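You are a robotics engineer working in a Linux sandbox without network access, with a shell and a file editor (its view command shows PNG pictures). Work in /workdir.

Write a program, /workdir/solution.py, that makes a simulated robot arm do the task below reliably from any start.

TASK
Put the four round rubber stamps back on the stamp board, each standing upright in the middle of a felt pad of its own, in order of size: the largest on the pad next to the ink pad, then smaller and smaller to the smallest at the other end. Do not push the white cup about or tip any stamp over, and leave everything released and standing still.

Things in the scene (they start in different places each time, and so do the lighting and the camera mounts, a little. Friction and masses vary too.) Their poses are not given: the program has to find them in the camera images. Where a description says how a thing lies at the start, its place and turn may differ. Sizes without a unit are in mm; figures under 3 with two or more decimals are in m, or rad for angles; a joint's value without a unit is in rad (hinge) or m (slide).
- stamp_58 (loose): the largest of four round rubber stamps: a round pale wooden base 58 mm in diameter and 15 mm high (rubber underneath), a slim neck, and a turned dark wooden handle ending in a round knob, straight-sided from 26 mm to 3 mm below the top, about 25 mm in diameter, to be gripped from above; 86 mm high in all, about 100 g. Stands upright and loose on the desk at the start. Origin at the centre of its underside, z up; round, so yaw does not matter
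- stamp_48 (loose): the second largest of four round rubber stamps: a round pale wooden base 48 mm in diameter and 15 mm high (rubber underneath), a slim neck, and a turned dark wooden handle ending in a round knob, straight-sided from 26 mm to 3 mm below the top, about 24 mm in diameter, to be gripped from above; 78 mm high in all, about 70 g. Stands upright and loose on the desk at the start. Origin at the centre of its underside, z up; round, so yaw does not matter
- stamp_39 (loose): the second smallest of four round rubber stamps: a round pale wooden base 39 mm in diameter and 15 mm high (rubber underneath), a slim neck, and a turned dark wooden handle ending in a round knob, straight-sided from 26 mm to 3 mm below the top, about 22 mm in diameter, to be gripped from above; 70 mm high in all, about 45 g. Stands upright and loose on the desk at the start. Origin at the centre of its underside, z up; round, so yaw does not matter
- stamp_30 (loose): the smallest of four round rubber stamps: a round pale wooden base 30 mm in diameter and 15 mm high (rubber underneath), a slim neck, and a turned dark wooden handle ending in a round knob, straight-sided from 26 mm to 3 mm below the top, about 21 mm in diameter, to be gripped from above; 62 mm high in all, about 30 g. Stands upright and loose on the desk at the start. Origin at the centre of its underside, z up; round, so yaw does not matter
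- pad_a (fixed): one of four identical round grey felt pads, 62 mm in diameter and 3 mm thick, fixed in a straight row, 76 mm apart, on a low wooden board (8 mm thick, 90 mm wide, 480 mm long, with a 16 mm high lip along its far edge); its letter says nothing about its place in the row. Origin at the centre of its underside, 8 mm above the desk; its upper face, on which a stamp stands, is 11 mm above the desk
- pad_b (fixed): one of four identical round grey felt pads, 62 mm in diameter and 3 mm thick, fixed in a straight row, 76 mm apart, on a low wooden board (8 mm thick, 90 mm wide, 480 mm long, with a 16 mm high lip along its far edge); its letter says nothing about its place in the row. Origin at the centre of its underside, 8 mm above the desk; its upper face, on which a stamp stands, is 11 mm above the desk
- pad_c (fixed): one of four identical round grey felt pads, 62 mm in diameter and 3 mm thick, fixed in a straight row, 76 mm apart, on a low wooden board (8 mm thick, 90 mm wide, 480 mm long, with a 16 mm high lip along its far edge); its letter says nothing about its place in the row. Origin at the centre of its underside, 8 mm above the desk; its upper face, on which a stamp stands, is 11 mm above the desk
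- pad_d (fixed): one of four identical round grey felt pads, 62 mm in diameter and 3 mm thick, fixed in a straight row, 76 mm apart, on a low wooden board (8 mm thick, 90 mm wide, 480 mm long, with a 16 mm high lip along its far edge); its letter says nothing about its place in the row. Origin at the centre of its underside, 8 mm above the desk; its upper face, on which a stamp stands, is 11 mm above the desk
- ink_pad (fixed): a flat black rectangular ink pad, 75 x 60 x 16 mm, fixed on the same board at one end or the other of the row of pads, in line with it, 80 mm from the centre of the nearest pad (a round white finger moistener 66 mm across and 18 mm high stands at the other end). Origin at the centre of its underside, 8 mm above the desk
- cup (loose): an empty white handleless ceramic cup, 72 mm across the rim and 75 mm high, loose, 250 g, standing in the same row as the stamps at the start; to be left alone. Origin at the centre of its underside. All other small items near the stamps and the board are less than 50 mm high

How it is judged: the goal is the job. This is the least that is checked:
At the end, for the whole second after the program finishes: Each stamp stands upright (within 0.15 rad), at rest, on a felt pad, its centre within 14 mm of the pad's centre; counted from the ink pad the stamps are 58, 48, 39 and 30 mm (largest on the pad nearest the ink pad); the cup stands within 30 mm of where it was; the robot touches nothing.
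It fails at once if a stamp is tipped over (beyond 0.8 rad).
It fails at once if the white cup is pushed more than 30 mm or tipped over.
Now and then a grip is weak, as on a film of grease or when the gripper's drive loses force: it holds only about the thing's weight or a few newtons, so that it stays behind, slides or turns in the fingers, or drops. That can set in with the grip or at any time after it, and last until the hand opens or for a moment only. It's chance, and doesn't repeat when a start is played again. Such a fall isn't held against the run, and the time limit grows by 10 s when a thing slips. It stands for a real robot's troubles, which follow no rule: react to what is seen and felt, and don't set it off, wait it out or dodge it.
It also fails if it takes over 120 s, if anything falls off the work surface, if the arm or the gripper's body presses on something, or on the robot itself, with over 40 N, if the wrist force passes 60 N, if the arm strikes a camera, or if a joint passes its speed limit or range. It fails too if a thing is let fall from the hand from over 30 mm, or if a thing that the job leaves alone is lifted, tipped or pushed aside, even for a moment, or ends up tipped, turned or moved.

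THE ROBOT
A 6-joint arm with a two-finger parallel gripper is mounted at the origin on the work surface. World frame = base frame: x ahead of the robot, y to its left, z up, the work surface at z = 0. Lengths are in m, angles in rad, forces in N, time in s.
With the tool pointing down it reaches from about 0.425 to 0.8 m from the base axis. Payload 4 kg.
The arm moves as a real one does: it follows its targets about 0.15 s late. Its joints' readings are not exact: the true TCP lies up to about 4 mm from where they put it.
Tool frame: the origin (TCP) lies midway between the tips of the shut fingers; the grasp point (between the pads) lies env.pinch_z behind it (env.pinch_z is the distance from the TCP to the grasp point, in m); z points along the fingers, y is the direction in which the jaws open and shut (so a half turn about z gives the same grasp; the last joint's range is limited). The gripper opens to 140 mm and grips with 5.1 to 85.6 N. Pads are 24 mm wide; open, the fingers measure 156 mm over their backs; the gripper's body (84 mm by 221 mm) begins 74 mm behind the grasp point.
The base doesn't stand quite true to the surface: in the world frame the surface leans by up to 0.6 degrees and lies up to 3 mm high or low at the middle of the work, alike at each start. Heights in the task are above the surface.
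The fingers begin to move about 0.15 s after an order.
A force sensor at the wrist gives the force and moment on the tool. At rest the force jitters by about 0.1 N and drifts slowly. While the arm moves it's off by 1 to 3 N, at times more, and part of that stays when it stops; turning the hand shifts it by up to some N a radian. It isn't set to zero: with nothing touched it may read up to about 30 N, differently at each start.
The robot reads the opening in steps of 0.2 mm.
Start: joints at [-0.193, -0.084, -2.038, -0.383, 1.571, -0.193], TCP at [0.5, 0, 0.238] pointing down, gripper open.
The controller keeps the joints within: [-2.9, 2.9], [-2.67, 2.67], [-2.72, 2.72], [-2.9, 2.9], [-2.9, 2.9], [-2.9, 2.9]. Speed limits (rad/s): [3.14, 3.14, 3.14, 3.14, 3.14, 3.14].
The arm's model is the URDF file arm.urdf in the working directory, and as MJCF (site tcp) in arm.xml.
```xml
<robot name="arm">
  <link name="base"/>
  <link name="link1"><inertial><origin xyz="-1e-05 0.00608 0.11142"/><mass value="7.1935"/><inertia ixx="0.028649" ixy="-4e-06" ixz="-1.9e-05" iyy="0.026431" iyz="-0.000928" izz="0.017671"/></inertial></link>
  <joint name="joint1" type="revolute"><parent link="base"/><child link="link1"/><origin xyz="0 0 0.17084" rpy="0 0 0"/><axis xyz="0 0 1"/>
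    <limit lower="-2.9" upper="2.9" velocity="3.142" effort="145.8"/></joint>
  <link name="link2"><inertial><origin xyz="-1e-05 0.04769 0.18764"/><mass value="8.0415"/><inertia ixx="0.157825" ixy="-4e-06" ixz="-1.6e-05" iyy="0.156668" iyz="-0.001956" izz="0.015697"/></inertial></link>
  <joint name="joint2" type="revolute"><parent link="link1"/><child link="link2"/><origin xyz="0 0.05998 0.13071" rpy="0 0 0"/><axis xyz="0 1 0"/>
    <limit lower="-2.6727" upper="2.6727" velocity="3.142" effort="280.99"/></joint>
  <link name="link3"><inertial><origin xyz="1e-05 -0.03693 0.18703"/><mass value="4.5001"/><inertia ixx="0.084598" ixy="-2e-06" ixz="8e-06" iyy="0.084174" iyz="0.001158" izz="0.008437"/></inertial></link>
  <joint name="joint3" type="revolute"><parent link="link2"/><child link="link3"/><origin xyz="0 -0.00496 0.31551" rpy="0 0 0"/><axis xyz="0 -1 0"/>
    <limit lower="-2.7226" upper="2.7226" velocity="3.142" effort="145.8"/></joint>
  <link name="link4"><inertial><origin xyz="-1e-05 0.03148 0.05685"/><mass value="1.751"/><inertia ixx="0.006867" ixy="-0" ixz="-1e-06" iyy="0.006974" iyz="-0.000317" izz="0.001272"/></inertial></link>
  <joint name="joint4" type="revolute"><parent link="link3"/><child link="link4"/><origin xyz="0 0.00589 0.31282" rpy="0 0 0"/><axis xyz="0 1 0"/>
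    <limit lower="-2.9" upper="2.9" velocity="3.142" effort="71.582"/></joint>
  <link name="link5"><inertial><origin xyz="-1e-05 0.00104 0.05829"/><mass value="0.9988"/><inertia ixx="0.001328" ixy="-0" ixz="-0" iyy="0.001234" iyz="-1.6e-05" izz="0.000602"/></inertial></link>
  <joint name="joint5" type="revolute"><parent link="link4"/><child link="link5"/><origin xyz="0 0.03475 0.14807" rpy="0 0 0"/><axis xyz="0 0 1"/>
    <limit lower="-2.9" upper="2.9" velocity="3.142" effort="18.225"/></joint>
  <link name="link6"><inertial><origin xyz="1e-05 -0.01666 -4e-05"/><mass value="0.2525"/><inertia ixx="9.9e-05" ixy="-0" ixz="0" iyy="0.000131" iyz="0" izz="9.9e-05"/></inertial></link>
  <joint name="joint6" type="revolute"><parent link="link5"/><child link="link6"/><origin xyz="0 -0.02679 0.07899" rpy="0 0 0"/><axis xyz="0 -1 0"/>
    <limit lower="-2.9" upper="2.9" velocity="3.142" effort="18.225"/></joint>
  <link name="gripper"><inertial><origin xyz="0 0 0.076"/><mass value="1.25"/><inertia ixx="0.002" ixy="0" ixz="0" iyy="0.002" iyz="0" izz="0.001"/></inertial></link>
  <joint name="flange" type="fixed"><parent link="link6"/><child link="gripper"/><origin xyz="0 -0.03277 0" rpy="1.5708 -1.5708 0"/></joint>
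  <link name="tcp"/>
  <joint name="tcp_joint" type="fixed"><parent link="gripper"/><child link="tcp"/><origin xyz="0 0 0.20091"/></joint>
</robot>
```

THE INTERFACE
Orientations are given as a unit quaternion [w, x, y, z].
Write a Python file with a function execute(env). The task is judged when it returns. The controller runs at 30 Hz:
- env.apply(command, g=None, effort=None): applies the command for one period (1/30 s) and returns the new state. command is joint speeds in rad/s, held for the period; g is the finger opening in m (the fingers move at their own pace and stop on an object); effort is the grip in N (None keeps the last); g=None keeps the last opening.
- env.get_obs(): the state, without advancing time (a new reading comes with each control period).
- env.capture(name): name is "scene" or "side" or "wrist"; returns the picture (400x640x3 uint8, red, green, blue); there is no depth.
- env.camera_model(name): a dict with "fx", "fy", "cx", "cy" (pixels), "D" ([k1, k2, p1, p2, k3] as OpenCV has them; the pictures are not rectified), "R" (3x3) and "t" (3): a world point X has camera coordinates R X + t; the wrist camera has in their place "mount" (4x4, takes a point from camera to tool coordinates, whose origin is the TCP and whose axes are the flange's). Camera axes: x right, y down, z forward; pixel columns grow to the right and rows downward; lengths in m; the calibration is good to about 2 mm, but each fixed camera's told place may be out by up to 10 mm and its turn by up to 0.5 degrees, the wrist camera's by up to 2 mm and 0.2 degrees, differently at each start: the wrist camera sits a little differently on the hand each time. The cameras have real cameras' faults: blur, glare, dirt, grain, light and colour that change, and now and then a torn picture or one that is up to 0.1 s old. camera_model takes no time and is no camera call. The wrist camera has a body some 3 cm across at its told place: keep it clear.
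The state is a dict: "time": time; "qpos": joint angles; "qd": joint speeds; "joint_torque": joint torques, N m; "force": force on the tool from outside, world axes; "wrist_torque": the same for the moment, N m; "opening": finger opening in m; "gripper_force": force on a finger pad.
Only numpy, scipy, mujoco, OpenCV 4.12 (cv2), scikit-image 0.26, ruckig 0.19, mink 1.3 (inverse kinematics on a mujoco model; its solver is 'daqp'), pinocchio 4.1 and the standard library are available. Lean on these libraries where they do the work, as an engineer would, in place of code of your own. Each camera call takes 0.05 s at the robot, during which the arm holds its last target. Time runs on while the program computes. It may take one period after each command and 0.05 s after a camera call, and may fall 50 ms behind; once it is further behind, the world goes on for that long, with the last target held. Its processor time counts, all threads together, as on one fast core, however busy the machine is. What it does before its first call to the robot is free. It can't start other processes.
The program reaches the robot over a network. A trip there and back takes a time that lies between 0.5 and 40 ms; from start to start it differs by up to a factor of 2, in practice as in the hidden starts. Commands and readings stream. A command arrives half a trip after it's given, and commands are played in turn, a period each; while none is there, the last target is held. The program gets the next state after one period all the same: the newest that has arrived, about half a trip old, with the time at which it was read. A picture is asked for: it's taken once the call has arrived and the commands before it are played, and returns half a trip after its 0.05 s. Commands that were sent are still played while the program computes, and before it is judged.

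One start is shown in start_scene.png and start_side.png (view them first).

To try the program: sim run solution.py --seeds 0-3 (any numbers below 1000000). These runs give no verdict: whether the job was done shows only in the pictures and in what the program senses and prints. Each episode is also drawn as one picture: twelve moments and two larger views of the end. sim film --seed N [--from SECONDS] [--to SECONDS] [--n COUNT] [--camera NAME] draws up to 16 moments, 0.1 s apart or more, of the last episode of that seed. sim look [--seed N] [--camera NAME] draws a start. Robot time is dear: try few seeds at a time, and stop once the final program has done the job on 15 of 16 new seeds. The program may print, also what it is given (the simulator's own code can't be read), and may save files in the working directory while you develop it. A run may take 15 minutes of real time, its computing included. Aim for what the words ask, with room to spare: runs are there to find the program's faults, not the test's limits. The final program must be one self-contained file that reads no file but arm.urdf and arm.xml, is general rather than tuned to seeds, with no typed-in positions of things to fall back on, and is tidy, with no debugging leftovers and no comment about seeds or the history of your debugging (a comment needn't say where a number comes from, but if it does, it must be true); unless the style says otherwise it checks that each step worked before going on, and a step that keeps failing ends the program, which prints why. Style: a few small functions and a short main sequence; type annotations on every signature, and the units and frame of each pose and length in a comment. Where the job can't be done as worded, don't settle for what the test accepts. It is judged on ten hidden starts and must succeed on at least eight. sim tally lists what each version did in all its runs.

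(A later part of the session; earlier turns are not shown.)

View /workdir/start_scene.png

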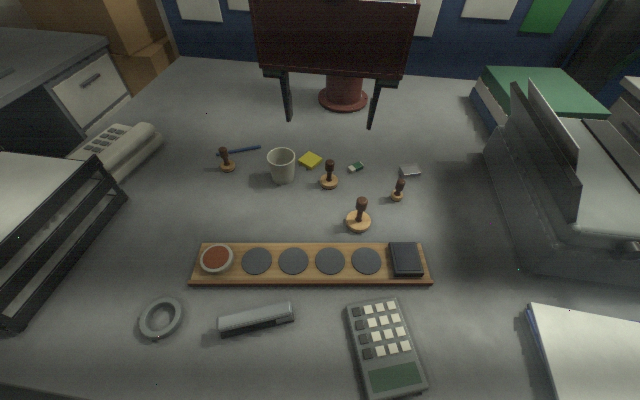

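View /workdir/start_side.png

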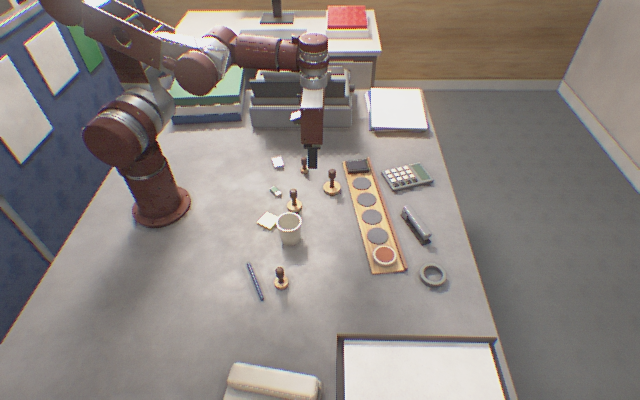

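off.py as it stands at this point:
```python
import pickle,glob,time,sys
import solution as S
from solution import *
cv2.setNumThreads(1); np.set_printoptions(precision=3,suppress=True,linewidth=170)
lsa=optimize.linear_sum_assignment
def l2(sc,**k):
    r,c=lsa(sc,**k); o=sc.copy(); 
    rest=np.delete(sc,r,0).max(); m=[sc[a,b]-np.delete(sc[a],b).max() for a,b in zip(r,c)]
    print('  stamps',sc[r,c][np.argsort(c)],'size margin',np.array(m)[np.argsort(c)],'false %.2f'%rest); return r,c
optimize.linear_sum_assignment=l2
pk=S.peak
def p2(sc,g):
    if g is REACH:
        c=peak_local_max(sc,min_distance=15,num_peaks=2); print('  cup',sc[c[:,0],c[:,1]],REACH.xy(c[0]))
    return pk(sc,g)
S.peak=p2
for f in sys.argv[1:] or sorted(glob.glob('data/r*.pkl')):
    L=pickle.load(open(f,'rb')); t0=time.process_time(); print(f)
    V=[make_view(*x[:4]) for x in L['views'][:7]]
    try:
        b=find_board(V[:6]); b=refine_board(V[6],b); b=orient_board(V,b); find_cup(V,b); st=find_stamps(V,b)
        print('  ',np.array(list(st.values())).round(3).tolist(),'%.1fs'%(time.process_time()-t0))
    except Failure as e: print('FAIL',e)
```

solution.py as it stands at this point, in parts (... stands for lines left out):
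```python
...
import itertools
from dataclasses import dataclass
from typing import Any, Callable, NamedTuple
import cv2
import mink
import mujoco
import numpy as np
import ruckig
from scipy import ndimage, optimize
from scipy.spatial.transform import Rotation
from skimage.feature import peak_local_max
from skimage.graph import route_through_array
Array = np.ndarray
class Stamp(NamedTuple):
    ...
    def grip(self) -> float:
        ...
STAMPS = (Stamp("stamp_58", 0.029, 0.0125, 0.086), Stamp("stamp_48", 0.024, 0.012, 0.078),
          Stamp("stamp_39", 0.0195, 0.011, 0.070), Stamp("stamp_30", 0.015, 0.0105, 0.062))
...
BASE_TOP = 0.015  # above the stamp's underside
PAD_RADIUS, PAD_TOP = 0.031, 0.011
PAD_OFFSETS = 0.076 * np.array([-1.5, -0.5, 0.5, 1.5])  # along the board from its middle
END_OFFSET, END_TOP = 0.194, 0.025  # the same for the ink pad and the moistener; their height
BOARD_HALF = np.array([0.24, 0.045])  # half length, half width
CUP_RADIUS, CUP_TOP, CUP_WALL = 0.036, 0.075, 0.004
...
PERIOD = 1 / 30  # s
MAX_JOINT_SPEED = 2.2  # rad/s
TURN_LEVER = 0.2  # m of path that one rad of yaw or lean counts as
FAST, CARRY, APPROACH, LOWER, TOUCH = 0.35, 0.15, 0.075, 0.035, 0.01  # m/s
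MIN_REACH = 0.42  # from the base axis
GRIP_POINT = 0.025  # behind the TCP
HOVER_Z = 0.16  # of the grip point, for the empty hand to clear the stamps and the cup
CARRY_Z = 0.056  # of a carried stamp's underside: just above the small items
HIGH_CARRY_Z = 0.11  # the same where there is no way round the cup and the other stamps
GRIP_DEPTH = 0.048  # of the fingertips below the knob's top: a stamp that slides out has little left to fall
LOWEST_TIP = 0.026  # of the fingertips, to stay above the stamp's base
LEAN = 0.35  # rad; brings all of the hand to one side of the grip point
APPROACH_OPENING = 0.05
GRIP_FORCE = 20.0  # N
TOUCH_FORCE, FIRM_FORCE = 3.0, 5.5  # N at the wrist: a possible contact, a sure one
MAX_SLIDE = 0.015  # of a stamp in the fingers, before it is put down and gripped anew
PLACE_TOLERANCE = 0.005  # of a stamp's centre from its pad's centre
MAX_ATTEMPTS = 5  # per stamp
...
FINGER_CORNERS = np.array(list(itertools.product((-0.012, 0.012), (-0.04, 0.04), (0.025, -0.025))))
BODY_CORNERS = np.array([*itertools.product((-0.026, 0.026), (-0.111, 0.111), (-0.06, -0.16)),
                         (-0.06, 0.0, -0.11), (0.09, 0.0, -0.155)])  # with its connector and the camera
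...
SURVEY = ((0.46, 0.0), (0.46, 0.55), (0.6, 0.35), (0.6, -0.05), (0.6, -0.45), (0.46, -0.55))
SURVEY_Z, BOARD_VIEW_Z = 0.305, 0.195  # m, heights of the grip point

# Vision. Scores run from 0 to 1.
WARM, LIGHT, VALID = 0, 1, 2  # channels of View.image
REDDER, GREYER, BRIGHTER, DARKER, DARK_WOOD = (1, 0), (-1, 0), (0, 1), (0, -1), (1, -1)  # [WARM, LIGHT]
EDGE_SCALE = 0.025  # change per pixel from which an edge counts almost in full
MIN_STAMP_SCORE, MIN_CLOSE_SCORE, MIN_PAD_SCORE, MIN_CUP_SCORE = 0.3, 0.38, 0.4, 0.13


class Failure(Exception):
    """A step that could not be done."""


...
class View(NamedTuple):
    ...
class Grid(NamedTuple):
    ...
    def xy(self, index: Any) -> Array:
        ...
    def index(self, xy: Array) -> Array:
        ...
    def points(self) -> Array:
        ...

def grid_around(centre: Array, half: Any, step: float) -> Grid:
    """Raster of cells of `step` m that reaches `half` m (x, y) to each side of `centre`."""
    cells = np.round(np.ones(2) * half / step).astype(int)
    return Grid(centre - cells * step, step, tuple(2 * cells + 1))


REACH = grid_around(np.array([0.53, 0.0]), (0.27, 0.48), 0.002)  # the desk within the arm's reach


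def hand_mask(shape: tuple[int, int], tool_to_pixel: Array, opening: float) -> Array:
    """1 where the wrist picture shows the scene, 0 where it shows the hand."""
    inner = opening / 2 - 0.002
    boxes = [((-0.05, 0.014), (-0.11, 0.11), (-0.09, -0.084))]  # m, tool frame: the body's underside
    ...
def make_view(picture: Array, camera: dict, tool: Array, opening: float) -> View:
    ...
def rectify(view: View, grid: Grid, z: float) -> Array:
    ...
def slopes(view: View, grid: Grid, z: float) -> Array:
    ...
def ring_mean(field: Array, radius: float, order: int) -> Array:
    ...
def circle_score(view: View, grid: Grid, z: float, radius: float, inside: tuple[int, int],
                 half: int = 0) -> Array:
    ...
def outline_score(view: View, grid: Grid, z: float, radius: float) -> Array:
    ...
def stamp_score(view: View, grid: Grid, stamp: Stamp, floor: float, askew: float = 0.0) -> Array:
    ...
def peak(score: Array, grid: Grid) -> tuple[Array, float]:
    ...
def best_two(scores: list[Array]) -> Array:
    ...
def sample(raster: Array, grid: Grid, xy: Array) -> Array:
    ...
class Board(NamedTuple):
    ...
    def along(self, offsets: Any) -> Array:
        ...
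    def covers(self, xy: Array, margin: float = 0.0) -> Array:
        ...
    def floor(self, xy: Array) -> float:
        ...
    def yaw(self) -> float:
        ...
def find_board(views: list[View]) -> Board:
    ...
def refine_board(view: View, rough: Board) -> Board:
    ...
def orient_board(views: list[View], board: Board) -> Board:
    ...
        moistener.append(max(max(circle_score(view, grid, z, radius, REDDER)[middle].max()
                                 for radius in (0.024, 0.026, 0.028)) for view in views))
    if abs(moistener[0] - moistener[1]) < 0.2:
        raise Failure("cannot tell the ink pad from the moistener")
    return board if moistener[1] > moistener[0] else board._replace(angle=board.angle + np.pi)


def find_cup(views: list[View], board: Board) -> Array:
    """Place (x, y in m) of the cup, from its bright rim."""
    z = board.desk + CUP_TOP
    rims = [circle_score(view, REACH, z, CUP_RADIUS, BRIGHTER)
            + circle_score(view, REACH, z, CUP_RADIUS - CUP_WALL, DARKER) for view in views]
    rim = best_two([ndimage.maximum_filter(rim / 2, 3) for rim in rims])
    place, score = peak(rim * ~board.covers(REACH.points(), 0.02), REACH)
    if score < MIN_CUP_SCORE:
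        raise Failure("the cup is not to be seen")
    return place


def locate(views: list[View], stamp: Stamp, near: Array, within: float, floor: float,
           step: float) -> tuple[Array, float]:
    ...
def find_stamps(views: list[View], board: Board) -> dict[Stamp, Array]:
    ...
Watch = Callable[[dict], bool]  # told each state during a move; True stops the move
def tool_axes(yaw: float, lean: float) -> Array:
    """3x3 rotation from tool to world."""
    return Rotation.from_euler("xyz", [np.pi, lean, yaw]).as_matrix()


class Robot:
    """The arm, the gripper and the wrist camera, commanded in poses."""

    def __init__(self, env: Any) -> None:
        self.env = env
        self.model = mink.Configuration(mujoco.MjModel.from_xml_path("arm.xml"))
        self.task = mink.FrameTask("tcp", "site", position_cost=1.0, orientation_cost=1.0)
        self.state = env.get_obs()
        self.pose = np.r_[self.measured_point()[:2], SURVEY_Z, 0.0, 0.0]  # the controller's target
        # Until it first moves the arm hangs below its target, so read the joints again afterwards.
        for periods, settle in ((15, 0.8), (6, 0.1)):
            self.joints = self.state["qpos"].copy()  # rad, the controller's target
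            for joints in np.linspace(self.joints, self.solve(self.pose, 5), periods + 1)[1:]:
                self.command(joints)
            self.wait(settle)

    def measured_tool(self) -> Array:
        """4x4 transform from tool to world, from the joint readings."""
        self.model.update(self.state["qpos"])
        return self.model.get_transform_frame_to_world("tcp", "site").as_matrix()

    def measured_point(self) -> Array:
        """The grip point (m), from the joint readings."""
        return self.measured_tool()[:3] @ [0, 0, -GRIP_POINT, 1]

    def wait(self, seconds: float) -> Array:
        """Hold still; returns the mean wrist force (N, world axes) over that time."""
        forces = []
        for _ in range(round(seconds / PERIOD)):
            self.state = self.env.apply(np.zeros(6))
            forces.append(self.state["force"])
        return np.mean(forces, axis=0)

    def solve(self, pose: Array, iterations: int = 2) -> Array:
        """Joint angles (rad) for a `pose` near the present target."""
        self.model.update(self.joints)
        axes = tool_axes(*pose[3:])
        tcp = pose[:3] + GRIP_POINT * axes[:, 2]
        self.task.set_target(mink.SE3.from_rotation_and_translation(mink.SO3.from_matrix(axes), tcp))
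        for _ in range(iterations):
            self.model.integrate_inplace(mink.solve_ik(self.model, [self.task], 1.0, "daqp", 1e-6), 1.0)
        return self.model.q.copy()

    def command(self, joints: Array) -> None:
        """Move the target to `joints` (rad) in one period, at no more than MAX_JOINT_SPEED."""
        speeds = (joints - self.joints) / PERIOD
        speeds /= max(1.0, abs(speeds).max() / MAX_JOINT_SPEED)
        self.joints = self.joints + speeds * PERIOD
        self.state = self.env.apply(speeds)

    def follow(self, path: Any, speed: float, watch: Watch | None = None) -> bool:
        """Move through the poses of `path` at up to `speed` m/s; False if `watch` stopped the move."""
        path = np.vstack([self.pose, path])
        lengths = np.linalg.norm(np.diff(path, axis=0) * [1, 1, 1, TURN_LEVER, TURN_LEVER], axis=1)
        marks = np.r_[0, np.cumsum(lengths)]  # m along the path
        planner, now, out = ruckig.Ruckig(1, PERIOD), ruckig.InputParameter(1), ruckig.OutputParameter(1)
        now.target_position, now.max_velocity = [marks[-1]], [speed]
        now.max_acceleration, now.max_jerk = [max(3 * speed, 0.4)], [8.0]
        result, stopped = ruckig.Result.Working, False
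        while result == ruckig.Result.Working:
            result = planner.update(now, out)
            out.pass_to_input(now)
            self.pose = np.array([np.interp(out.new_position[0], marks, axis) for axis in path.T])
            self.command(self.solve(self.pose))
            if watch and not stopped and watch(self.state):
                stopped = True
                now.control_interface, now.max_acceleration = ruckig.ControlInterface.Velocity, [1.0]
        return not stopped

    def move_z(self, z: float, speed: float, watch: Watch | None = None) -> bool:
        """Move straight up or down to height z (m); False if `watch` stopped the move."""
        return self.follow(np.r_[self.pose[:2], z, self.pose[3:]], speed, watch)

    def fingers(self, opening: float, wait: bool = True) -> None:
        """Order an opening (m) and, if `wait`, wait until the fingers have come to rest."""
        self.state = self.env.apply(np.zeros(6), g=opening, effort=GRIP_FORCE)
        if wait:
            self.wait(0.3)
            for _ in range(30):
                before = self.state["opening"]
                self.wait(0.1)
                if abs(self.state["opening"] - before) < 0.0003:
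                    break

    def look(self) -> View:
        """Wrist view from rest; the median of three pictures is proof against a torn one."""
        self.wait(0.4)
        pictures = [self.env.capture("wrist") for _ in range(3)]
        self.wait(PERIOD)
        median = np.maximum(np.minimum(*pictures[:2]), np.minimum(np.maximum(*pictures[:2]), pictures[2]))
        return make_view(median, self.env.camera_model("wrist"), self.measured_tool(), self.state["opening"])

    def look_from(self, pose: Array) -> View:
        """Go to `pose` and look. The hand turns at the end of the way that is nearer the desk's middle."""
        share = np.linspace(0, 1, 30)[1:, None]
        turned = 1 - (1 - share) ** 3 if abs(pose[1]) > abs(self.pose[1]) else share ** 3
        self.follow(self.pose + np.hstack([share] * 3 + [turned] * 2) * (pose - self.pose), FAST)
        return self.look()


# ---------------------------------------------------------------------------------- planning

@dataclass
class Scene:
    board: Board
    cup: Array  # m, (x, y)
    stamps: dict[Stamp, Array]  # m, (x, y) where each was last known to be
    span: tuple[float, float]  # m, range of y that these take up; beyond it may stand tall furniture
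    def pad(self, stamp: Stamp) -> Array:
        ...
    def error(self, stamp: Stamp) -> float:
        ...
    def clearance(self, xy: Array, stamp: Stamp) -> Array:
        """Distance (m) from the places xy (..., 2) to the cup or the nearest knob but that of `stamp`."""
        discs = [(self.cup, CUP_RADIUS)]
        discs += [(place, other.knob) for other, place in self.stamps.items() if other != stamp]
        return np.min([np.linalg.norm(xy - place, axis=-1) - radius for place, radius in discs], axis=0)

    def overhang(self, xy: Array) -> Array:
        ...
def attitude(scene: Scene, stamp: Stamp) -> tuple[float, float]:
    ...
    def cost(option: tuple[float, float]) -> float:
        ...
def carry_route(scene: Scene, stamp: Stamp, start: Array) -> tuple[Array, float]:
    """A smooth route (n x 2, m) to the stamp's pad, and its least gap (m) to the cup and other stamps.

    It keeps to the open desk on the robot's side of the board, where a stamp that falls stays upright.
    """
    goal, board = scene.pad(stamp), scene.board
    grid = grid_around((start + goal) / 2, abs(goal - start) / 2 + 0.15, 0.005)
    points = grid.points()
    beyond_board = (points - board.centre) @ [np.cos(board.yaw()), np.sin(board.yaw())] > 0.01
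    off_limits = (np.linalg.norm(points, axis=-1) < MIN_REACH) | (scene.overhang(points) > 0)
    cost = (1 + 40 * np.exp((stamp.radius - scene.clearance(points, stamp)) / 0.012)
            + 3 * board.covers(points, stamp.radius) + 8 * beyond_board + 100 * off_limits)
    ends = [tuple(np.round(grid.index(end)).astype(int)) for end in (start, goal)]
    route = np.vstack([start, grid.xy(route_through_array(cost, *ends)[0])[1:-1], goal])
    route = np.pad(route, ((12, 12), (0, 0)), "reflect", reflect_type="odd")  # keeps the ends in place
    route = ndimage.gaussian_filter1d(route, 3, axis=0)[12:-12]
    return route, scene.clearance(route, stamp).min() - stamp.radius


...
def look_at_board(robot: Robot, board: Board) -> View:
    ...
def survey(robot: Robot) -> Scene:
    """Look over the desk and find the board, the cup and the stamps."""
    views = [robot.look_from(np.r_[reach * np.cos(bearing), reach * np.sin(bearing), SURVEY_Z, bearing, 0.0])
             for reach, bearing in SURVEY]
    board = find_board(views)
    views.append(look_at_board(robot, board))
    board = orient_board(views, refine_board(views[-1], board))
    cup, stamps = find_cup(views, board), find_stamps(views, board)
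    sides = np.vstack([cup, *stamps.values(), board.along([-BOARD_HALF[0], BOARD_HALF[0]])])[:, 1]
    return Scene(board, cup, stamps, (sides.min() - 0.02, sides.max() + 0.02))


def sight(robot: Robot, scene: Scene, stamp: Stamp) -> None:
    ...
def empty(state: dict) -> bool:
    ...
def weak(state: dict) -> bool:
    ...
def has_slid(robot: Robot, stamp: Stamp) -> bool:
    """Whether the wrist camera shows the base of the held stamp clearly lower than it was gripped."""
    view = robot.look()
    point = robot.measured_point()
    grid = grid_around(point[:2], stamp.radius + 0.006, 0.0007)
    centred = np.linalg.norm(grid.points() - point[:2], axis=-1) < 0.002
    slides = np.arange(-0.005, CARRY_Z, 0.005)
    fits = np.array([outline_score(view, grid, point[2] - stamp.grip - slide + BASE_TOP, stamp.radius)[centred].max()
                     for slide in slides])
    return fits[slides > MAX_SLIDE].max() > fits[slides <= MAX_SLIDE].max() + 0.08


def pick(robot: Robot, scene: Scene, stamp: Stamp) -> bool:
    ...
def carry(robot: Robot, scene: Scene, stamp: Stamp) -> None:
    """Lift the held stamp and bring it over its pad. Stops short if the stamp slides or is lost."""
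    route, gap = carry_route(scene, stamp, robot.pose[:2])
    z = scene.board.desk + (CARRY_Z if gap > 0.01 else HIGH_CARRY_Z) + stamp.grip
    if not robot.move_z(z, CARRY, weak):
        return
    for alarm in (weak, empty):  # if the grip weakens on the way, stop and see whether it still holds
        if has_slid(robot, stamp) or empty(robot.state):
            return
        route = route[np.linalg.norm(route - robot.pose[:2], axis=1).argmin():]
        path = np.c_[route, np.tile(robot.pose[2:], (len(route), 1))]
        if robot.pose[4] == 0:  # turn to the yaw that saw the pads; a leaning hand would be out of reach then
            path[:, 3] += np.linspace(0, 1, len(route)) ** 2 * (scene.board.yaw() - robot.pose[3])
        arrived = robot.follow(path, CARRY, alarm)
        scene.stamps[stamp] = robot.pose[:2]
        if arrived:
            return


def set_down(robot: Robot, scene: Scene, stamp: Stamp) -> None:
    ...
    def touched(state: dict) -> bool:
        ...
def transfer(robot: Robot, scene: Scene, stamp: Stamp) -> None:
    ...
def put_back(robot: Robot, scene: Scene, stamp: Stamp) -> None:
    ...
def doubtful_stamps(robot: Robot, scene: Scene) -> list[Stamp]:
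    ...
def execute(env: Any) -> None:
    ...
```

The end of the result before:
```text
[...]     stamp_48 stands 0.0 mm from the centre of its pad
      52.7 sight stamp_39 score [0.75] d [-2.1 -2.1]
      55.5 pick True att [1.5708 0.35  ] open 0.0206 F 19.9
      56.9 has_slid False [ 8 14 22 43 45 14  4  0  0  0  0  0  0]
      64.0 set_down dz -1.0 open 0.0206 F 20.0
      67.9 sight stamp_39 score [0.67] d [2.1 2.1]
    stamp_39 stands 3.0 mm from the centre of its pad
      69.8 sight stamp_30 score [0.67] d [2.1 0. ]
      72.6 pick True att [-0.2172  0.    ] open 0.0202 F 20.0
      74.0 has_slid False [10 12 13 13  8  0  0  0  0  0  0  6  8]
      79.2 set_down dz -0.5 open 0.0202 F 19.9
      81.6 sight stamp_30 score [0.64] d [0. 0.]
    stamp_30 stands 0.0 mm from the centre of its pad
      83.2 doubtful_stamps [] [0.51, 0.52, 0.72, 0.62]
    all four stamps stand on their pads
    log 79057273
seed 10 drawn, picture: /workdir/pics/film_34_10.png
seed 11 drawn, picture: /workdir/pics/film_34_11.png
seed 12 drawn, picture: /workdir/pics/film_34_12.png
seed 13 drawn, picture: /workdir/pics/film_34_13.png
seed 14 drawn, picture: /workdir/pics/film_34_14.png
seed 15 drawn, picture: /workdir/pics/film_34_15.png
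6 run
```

```bash
cd /workdir; python - <<'E'
import pickle,cv2,numpy as np,glob
rows=[]
for f in ('77732719','77732632','77732631','78951463','79057273'):
    L=pickle.load(open(f'data/r{f}.pkl','rb')); vs=[v for v in L['views'] if v[3]<.03]
    rows.append(np.hstack([cv2.resize(v[0][150:350,255:420],None,fx=2,fy=2,interpolation=2) for v in vs[:4]]+[cv2.resize(L['last'][0],(600,400))]))
cv2.imwrite('m.png',np.vstack(rows)[...,::-1])
E
python off.py data/r79057273.pkl data/r78951463.pkl data/r777*.pkl | grep -v '^   '
```

View /workdir/m.png

```text
data/r79057273.pkl
  cup [0.365 0.102] [ 0.298 -0.264]
  stamps [0.668 0.819 0.826 0.706] size margin [0.314 0.292 0.296 0.19 ] false 0.27
data/r78951463.pkl
  cup [0.781 0.117] [ 0.548 -0.242]
  stamps [0.786 0.684 0.684 0.619] size margin [0.387 0.201 0.181 0.204] false 0.24
data/r77732631.pkl
  cup [0.831 0.139] [0.468 0.17 ]
  stamps [0.815 0.741 0.714 0.73 ] size margin [0.386 0.24  0.162 0.172] false 0.44
data/r77732632.pkl
  cup [0.765 0.134] [ 0.442 -0.302]
  stamps [0.765 0.816 0.695 0.675] size margin [0.414 0.299 0.195 0.173] false 0.27
data/r77732719.pkl
  cup [0.788 0.15 ] [ 0.46 -0.26]
  stamps [0.79  0.796 0.725 0.753] size margin [0.454 0.268 0.193 0.165] false 0.45
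```

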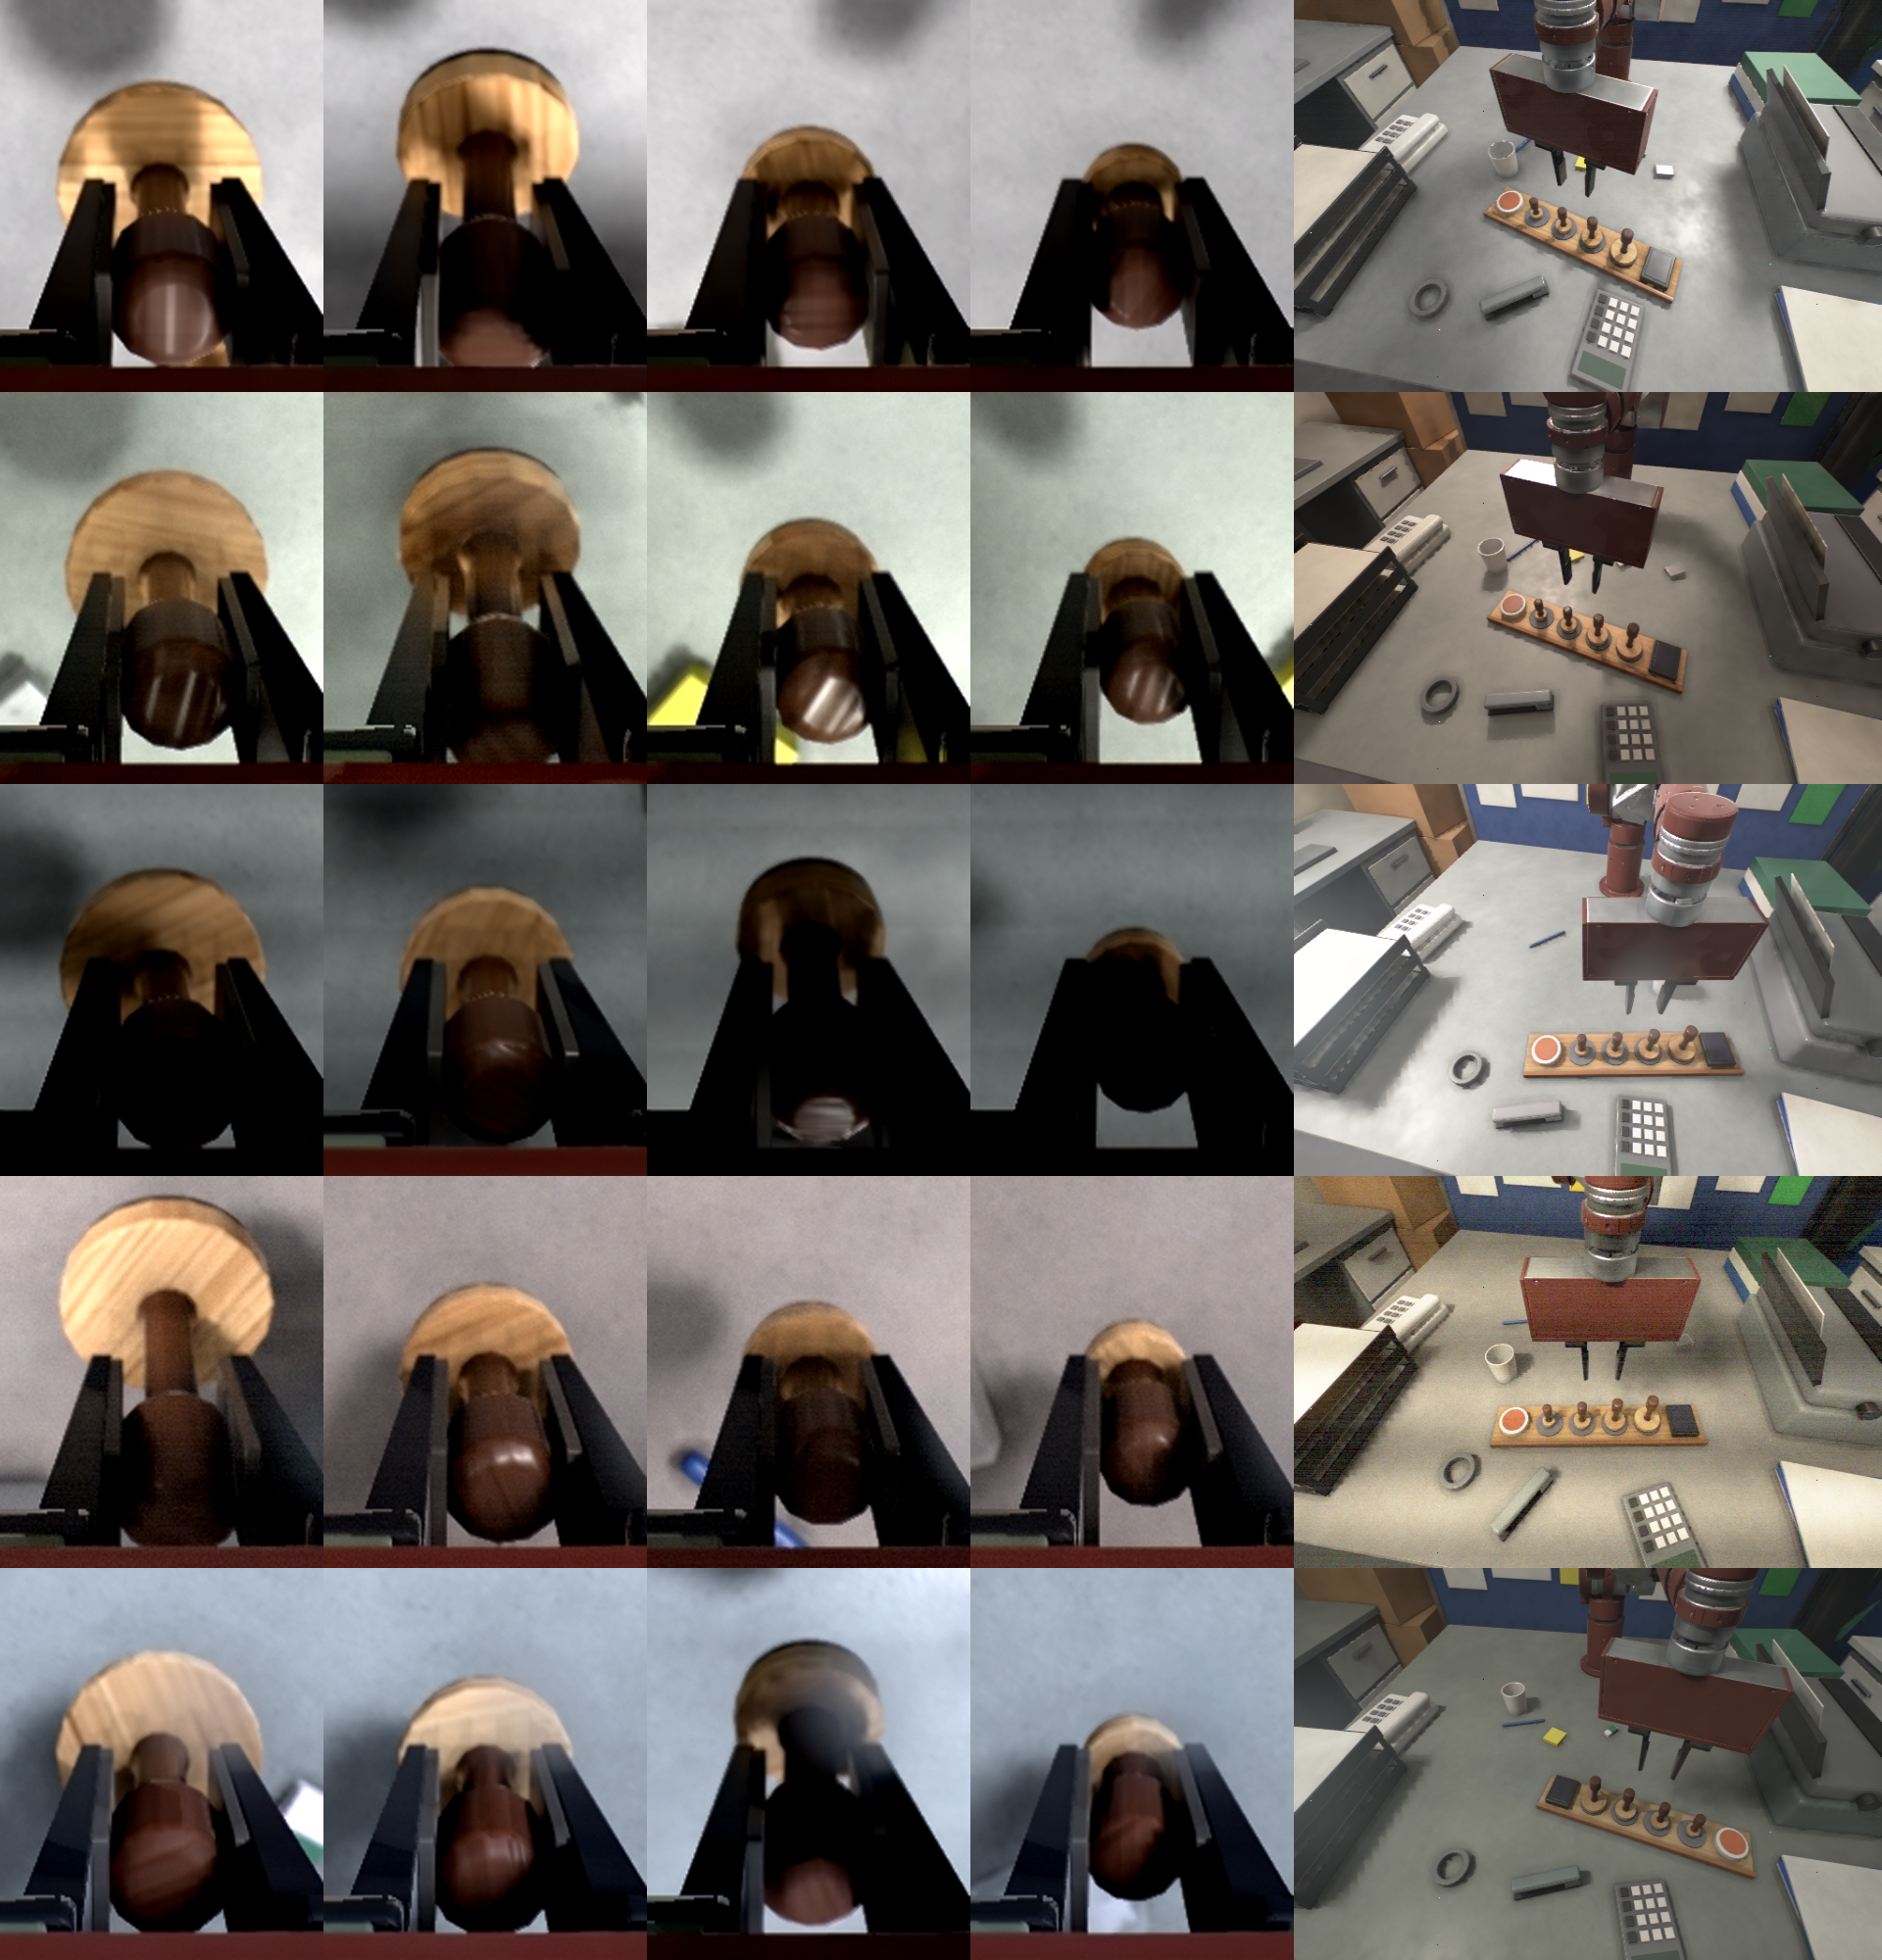

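```bash
cd /workdir; python - <<'E'
s=open('solution.py').read()
def rep(a,b):
    global s
    assert a in s,a
    s=s.replace(a,b)
rep("fits[slides > MAX_SLIDE].max() > fits[slides <= MAX_SLIDE].max() + 0.08","fits[slides > MAX_SLIDE].max() > max(MIN_SLID_SCORE, fits[slides <= MAX_SLIDE].max() + 0.08)")
rep("MIN_STAMP_SCORE, MIN_CLOSE_SCORE, MIN_PAD_SCORE, MIN_CUP_SCORE = 0.3, 0.38, 0.4, 0.13",
"MIN_PAD_SCORE, MIN_CUP_SCORE = 0.4, 0.2\nMIN_STAMP_SCORE, MIN_CLOSE_SCORE, MIN_SLID_SCORE = 0.3, 0.38, 0.2  # in the survey, close by, in the hand")
rep("np.array([0.53, 0.0]), (0.27, 0.48)","np.array([0.5, 0.0]), (0.3, 0.48)")
rep('''def find_cup(views: list[View], board: Board) -> Array:
    """Place (x, y in m) of the cup, from its bright rim."""''','''def find_cup(views: list[View], board: Board) -> Array | None:
    """Place (x, y in m) of the cup, from its bright rim; None if that is not to be seen."""''')
rep('''    if score < MIN_CUP_SCORE:
        raise Failure("the cup is not to be seen")
    return place
''','''    return place if score > MIN_CUP_SCORE else None
''')
rep("    cup: Array  # m, (x, y)\n","    cup: Array | None  # m, (x, y)\n")
rep('''        discs = [(self.cup, CUP_RADIUS)]
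        discs += [(place, other.knob) for other, place in self.stamps.items() if other != stamp]
''','''        discs = [(place, other.knob) for other, place in self.stamps.items() if other != stamp]
        if self.cup is not None:
            discs.append((self.cup, CUP_RADIUS))
''')
rep("range of y that these take up;","range of y that board and stamps start in;")
rep("np.vstack([cup, *stamps.values(),","np.vstack([*stamps.values(),")
rep("(sides.min() - 0.02, sides.max() + 0.02)","(sides.min(), sides.max())")
rep("(scene.overhang(points) > 0)","(scene.overhang(points) > 0.01)")
rep("    z = scene.board.desk + (CARRY_Z if gap > 0.01 else HIGH_CARRY_Z) + stamp.grip\n","    way_is_clear = scene.cup is not None and gap > 0.01\n    z = scene.board.desk + (CARRY_Z if way_is_clear else HIGH_CARRY_Z) + stamp.grip\n")
rep("the same where there is no way round","the same where no way is known round")
open('solution.py','w').write(s)
E
cat > inj.py <<'E'

# ---- forced slides and drops
_c0=carry; _h0=has_slid; _done=set()
def carry(robot,scene,stamp):
    global has_slid
    k=STAMPS.index(stamp)
    if stamp in _done or robot.state['time']>85: return _c0(robot,scene,stamp)
    _done.add(stamp)
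    drop=(k+int(scene.board.centre[1]>.05))%2==0
    robot.fingers(.034); robot.move_z(robot.pose[2]+[.036,.036,.032,.025][k],CARRY); robot.fingers(0.0)
    print('INJECT',stamp.name,'drop' if drop else 'slide')
    if not drop: return _c0(robot,scene,stamp)
    has_slid=lambda *a:False
    env=_E[0]; ap=env.apply; n=[0]; p0=robot.pose[:2].copy()
    def apply(c,**kw):
        if n[0]==0 and (np.linalg.norm(robot.pose[:2]-p0)>.015 if k<2 else np.linalg.norm(robot.pose[:2]-scene.pad(stamp))<.03): n[0]=1; kw=dict(g=0.03)
        elif n[0]:
            n[0]+=1
            if n[0]==4: kw=dict(g=0.0)
        return ap(c,**kw)
    env.apply=apply
    try: return _c0(robot,scene,stamp)
    finally: del env.apply; has_slid=_h0
E
cat solution.py hook.py inj.py > dev2.py; sim run dev2.py --seeds 11-12
```

```text
seed 11: ran (109.34 s, 5.26 s of it while the program computed)
  peaks (forces smoothed over 0.04 s; joint_speed as a share of its limit): {'wrist_N': 38.47, 'joint_speed': 0.48}
  printed:
      14.2 survey [ 0.6168 -0.0049] 4.53 desk -0.0036 cup [ 0.442 -0.302] [[0.457, 0.15], [0.438, 0.263], [0.438, -0.139], [0.445, -0.022]]
      18.5 sight stamp_58 score [0.75] d [-2.8  2.1]
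      21.2 pick True att [-0.1856  0.    ] open 0.0234 F 20.0
    INJECT stamp_58 drop
      24.1 carry STOPPED at [ 0.505   0.1201  0.1154 -0.1856  0.    ]
      24.4 set_down dz 45.0 open 0.0004 F 0.0
    stamp_58 is not in the fingers
      27.1 sight stamp_58 score [0.78] d [0. 0.]
      29.9 pick True att [-0.1856  0.    ] open 0.0234 F 20.0
      31.3 has_slid False [32 33 34 35 37 29 16 10  9 10 11 10  7]
      35.9 set_down dz -0.0 open 0.0234 F 20.0
      38.3 sight stamp_58 score [0.62] d [ 0.  -0.7]
    stamp_58 stands 0.7 mm from the centre of its pad
      40.7 sight stamp_48 score [0.6] d [-2.1  4.2]
      43.5 pick True att [-1.5708  0.35  ] open 0.0226 F 20.0
    INJECT stamp_48 slide
      46.2 has_slid True [ 0  0  4  5  6 13 19 46 55 54 47 39 14]
      46.2 carry STOPPED at [ 0.4363  0.2674  0.1074 -1.5708  0.35  ]
      48.2 set_down dz 23.8 open 0.0232 F 19.8
      50.4 sight stamp_48 score [0.59] d [-3.5 -0.7]
      53.2 pick True att [-1.5708  0.35  ] open 0.0226 F 20.0
      54.6 has_slid False [21 25 44 45 31 10  4  2  0  0  0  0  0]
      60.3 set_down dz -0.2 open 0.0224 F 20.0
      64.0 sight stamp_48 score [0.72] d [ 0.  -2.1]
    stamp_48 stands 2.1 mm from the centre of its pad
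      66.1 sight stamp_39 score [0.69] d [0.7 2.1]
      68.9 pick True att [-0.7854  0.    ] open 0.0206 F 20.0
    INJECT stamp_39 drop
      72.9 carry STOPPED at [ 0.6048 -0.0428  0.1034 -0.2163  0.    ]
      73.2 set_down dz 45.0 open 0.0004 F 4.8
    stamp_39 is not in the fingers
      76.2 sight stamp_39 score [0.52] d [0. 0.]
      78.9 pick True att [-0.1856  0.    ] open 0.0206 F 19.9
      80.2 has_slid False [17 25 30 30 24  8  2  0  0  3  3  1  0]
      83.8 set_down dz 0.1 open 0.0206 F 20.0
      86.2 sight stamp_39 score [0.7] d [-0.7 -0.7]
    stamp_39 stands 1.0 mm from the centre of its pad
      88.0 sight stamp_30 score [0.67] d [-0.7  0.7]
      90.7 pick True att [-0.1856  0.    ] open 0.0202 F 19.9
      91.0 carry STOPPED at [ 0.4441 -0.0213  0.051  -0.1856  0.    ]
      92.4 set_down dz -18.0 open 0.0204 F 2.5
      95.0 sight stamp_30 score [0.67] d [-0.7 -2.1]
      97.6 pick True att [-0.1856  0.    ] open 0.0202 F 19.9
      99.1 has_slid False [12 15 17 18  9  0  3  3  4  3  1  3  7]
     103.8 set_down dz -0.3 open 0.0202 F 19.9
     106.2 sight stamp_30 score [0.66] d [0. 0.]
    stamp_30 stands 0.0 mm from the centre of its pad
     107.8 doubtful_stamps [] [0.65, 0.62, 0.68, 0.67]
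    all four stamps stand on their pads
    log 81628251
seed 12: ran (109.12 s, 5.39 s of it while the program computed)
  peaks (forces smoothed over 0.04 s; joint_speed as a share of its limit): {'wrist_N': 36.07, 'joint_speed': 0.51}
  printed:
      14.5 survey [0.6681 0.1003] 4.93 desk -0.0019 cup [0.468 0.17 ] [[0.562, -0.075], [0.411, 0.304], [0.358, -0.352], [0.481, 0.037]]
      18.6 sight stamp_58 score [0.74] d [-0.7 -0.7]
      21.2 pick True att [0.2222 0.    ] open 0.0234 F 20.0
    INJECT stamp_58 slide
      23.9 has_slid True [14 21 19 21 28 37 44 47 49 50 50 50 50]
      23.9 carry STOPPED at [ 0.5613 -0.0759  0.1171  0.2222  0.    ]
      25.9 set_down dz 25.2 open 0.0239 F 20.0
      27.9 sight stamp_58 score [0.74] d [-0.7  1.4]
      30.5 pick True att [0.2222 0.    ] open 0.0234 F 20.0
      31.9 has_slid False [34 36 37 38 38 34 23 13 10  8 10  9  6]
      37.5 set_down dz 0.1 open 0.0234 F 20.0
      39.7 sight stamp_58 score [0.66] d [0.7 0. ]
    stamp_58 stands 0.7 mm from the centre of its pad
      42.4 sight stamp_48 score [0.68] d [ 0.  -0.7]
      45.1 pick True att [-1.5708  0.35  ] open 0.0224 F 20.0
    INJECT stamp_48 drop
      48.0 carry STOPPED at [ 0.4725  0.305   0.1091 -1.5708  0.35  ]
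      48.3 set_down dz 45.0 open 0.0004 F 0.0
    stamp_48 is not in the fingers
      51.0 sight stamp_48 score [0.66] d [0.7 0. ]
      53.7 pick True att [-1.5708  0.35  ] open 0.0224 F 20.0
      55.1 has_slid False [21 29 45 51 48 14  8  1  0  1  0  0  0]
      60.8 set_down dz -0.1 open 0.0226 F 20.0
      64.6 sight stamp_48 score [0.64] d [1.4 1.4]
    stamp_48 stands 2.0 mm from the centre of its pad
      67.9 sight stamp_39 score [0.69] d [-0.7  2.1]
      70.6 pick True att [1.5708 0.35  ] open 0.0206 F 19.2
    INJECT stamp_39 slide
      73.4 has_slid True [ 0  0  0  3  4  6 31 58 60 51 33  9  0]
      73.4 carry STOPPED at [ 0.3573 -0.3495  0.1051  1.5708  0.35  ]
      75.4 set_down dz 20.6 open 0.0213 F 20.0
      77.7 sight stamp_39 score [0.67] d [0.  0.7]
      80.4 pick True att [1.5708 0.35  ] open 0.0206 F 20.2
      81.8 has_slid False [13 20 37 49 52 19 12  2  0  0  0  0  0]
      89.0 set_down dz -1.1 open 0.0208 F 19.9
      92.6 sight stamp_39 score [0.67] d [1.4 0.7]
    stamp_39 stands 1.6 mm from the centre of its pad
      94.5 sight stamp_30 score [0.66] d [0.  0.7]
      97.2 pick True att [0.2222 0.    ] open 0.0202 F 20.0
      98.6 has_slid False [12 16 18 19 19  5  2  1  1  0  0  0  0]
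     103.6 set_down dz -0.0 open 0.0202 F 20.0
     106.0 sight stamp_30 score [0.66] d [0.7 0. ]
    stamp_30 stands 0.7 mm from the centre of its pad
     107.6 doubtful_stamps [] [0.56, 0.56, 0.72, 0.61]
    all four stamps stand on their pads
    log 81628252
seed 11 drawn, picture: /workdir/pics/film_36_11.png
seed 12 drawn, picture: /workdir/pics/film_36_12.png
2 run
```

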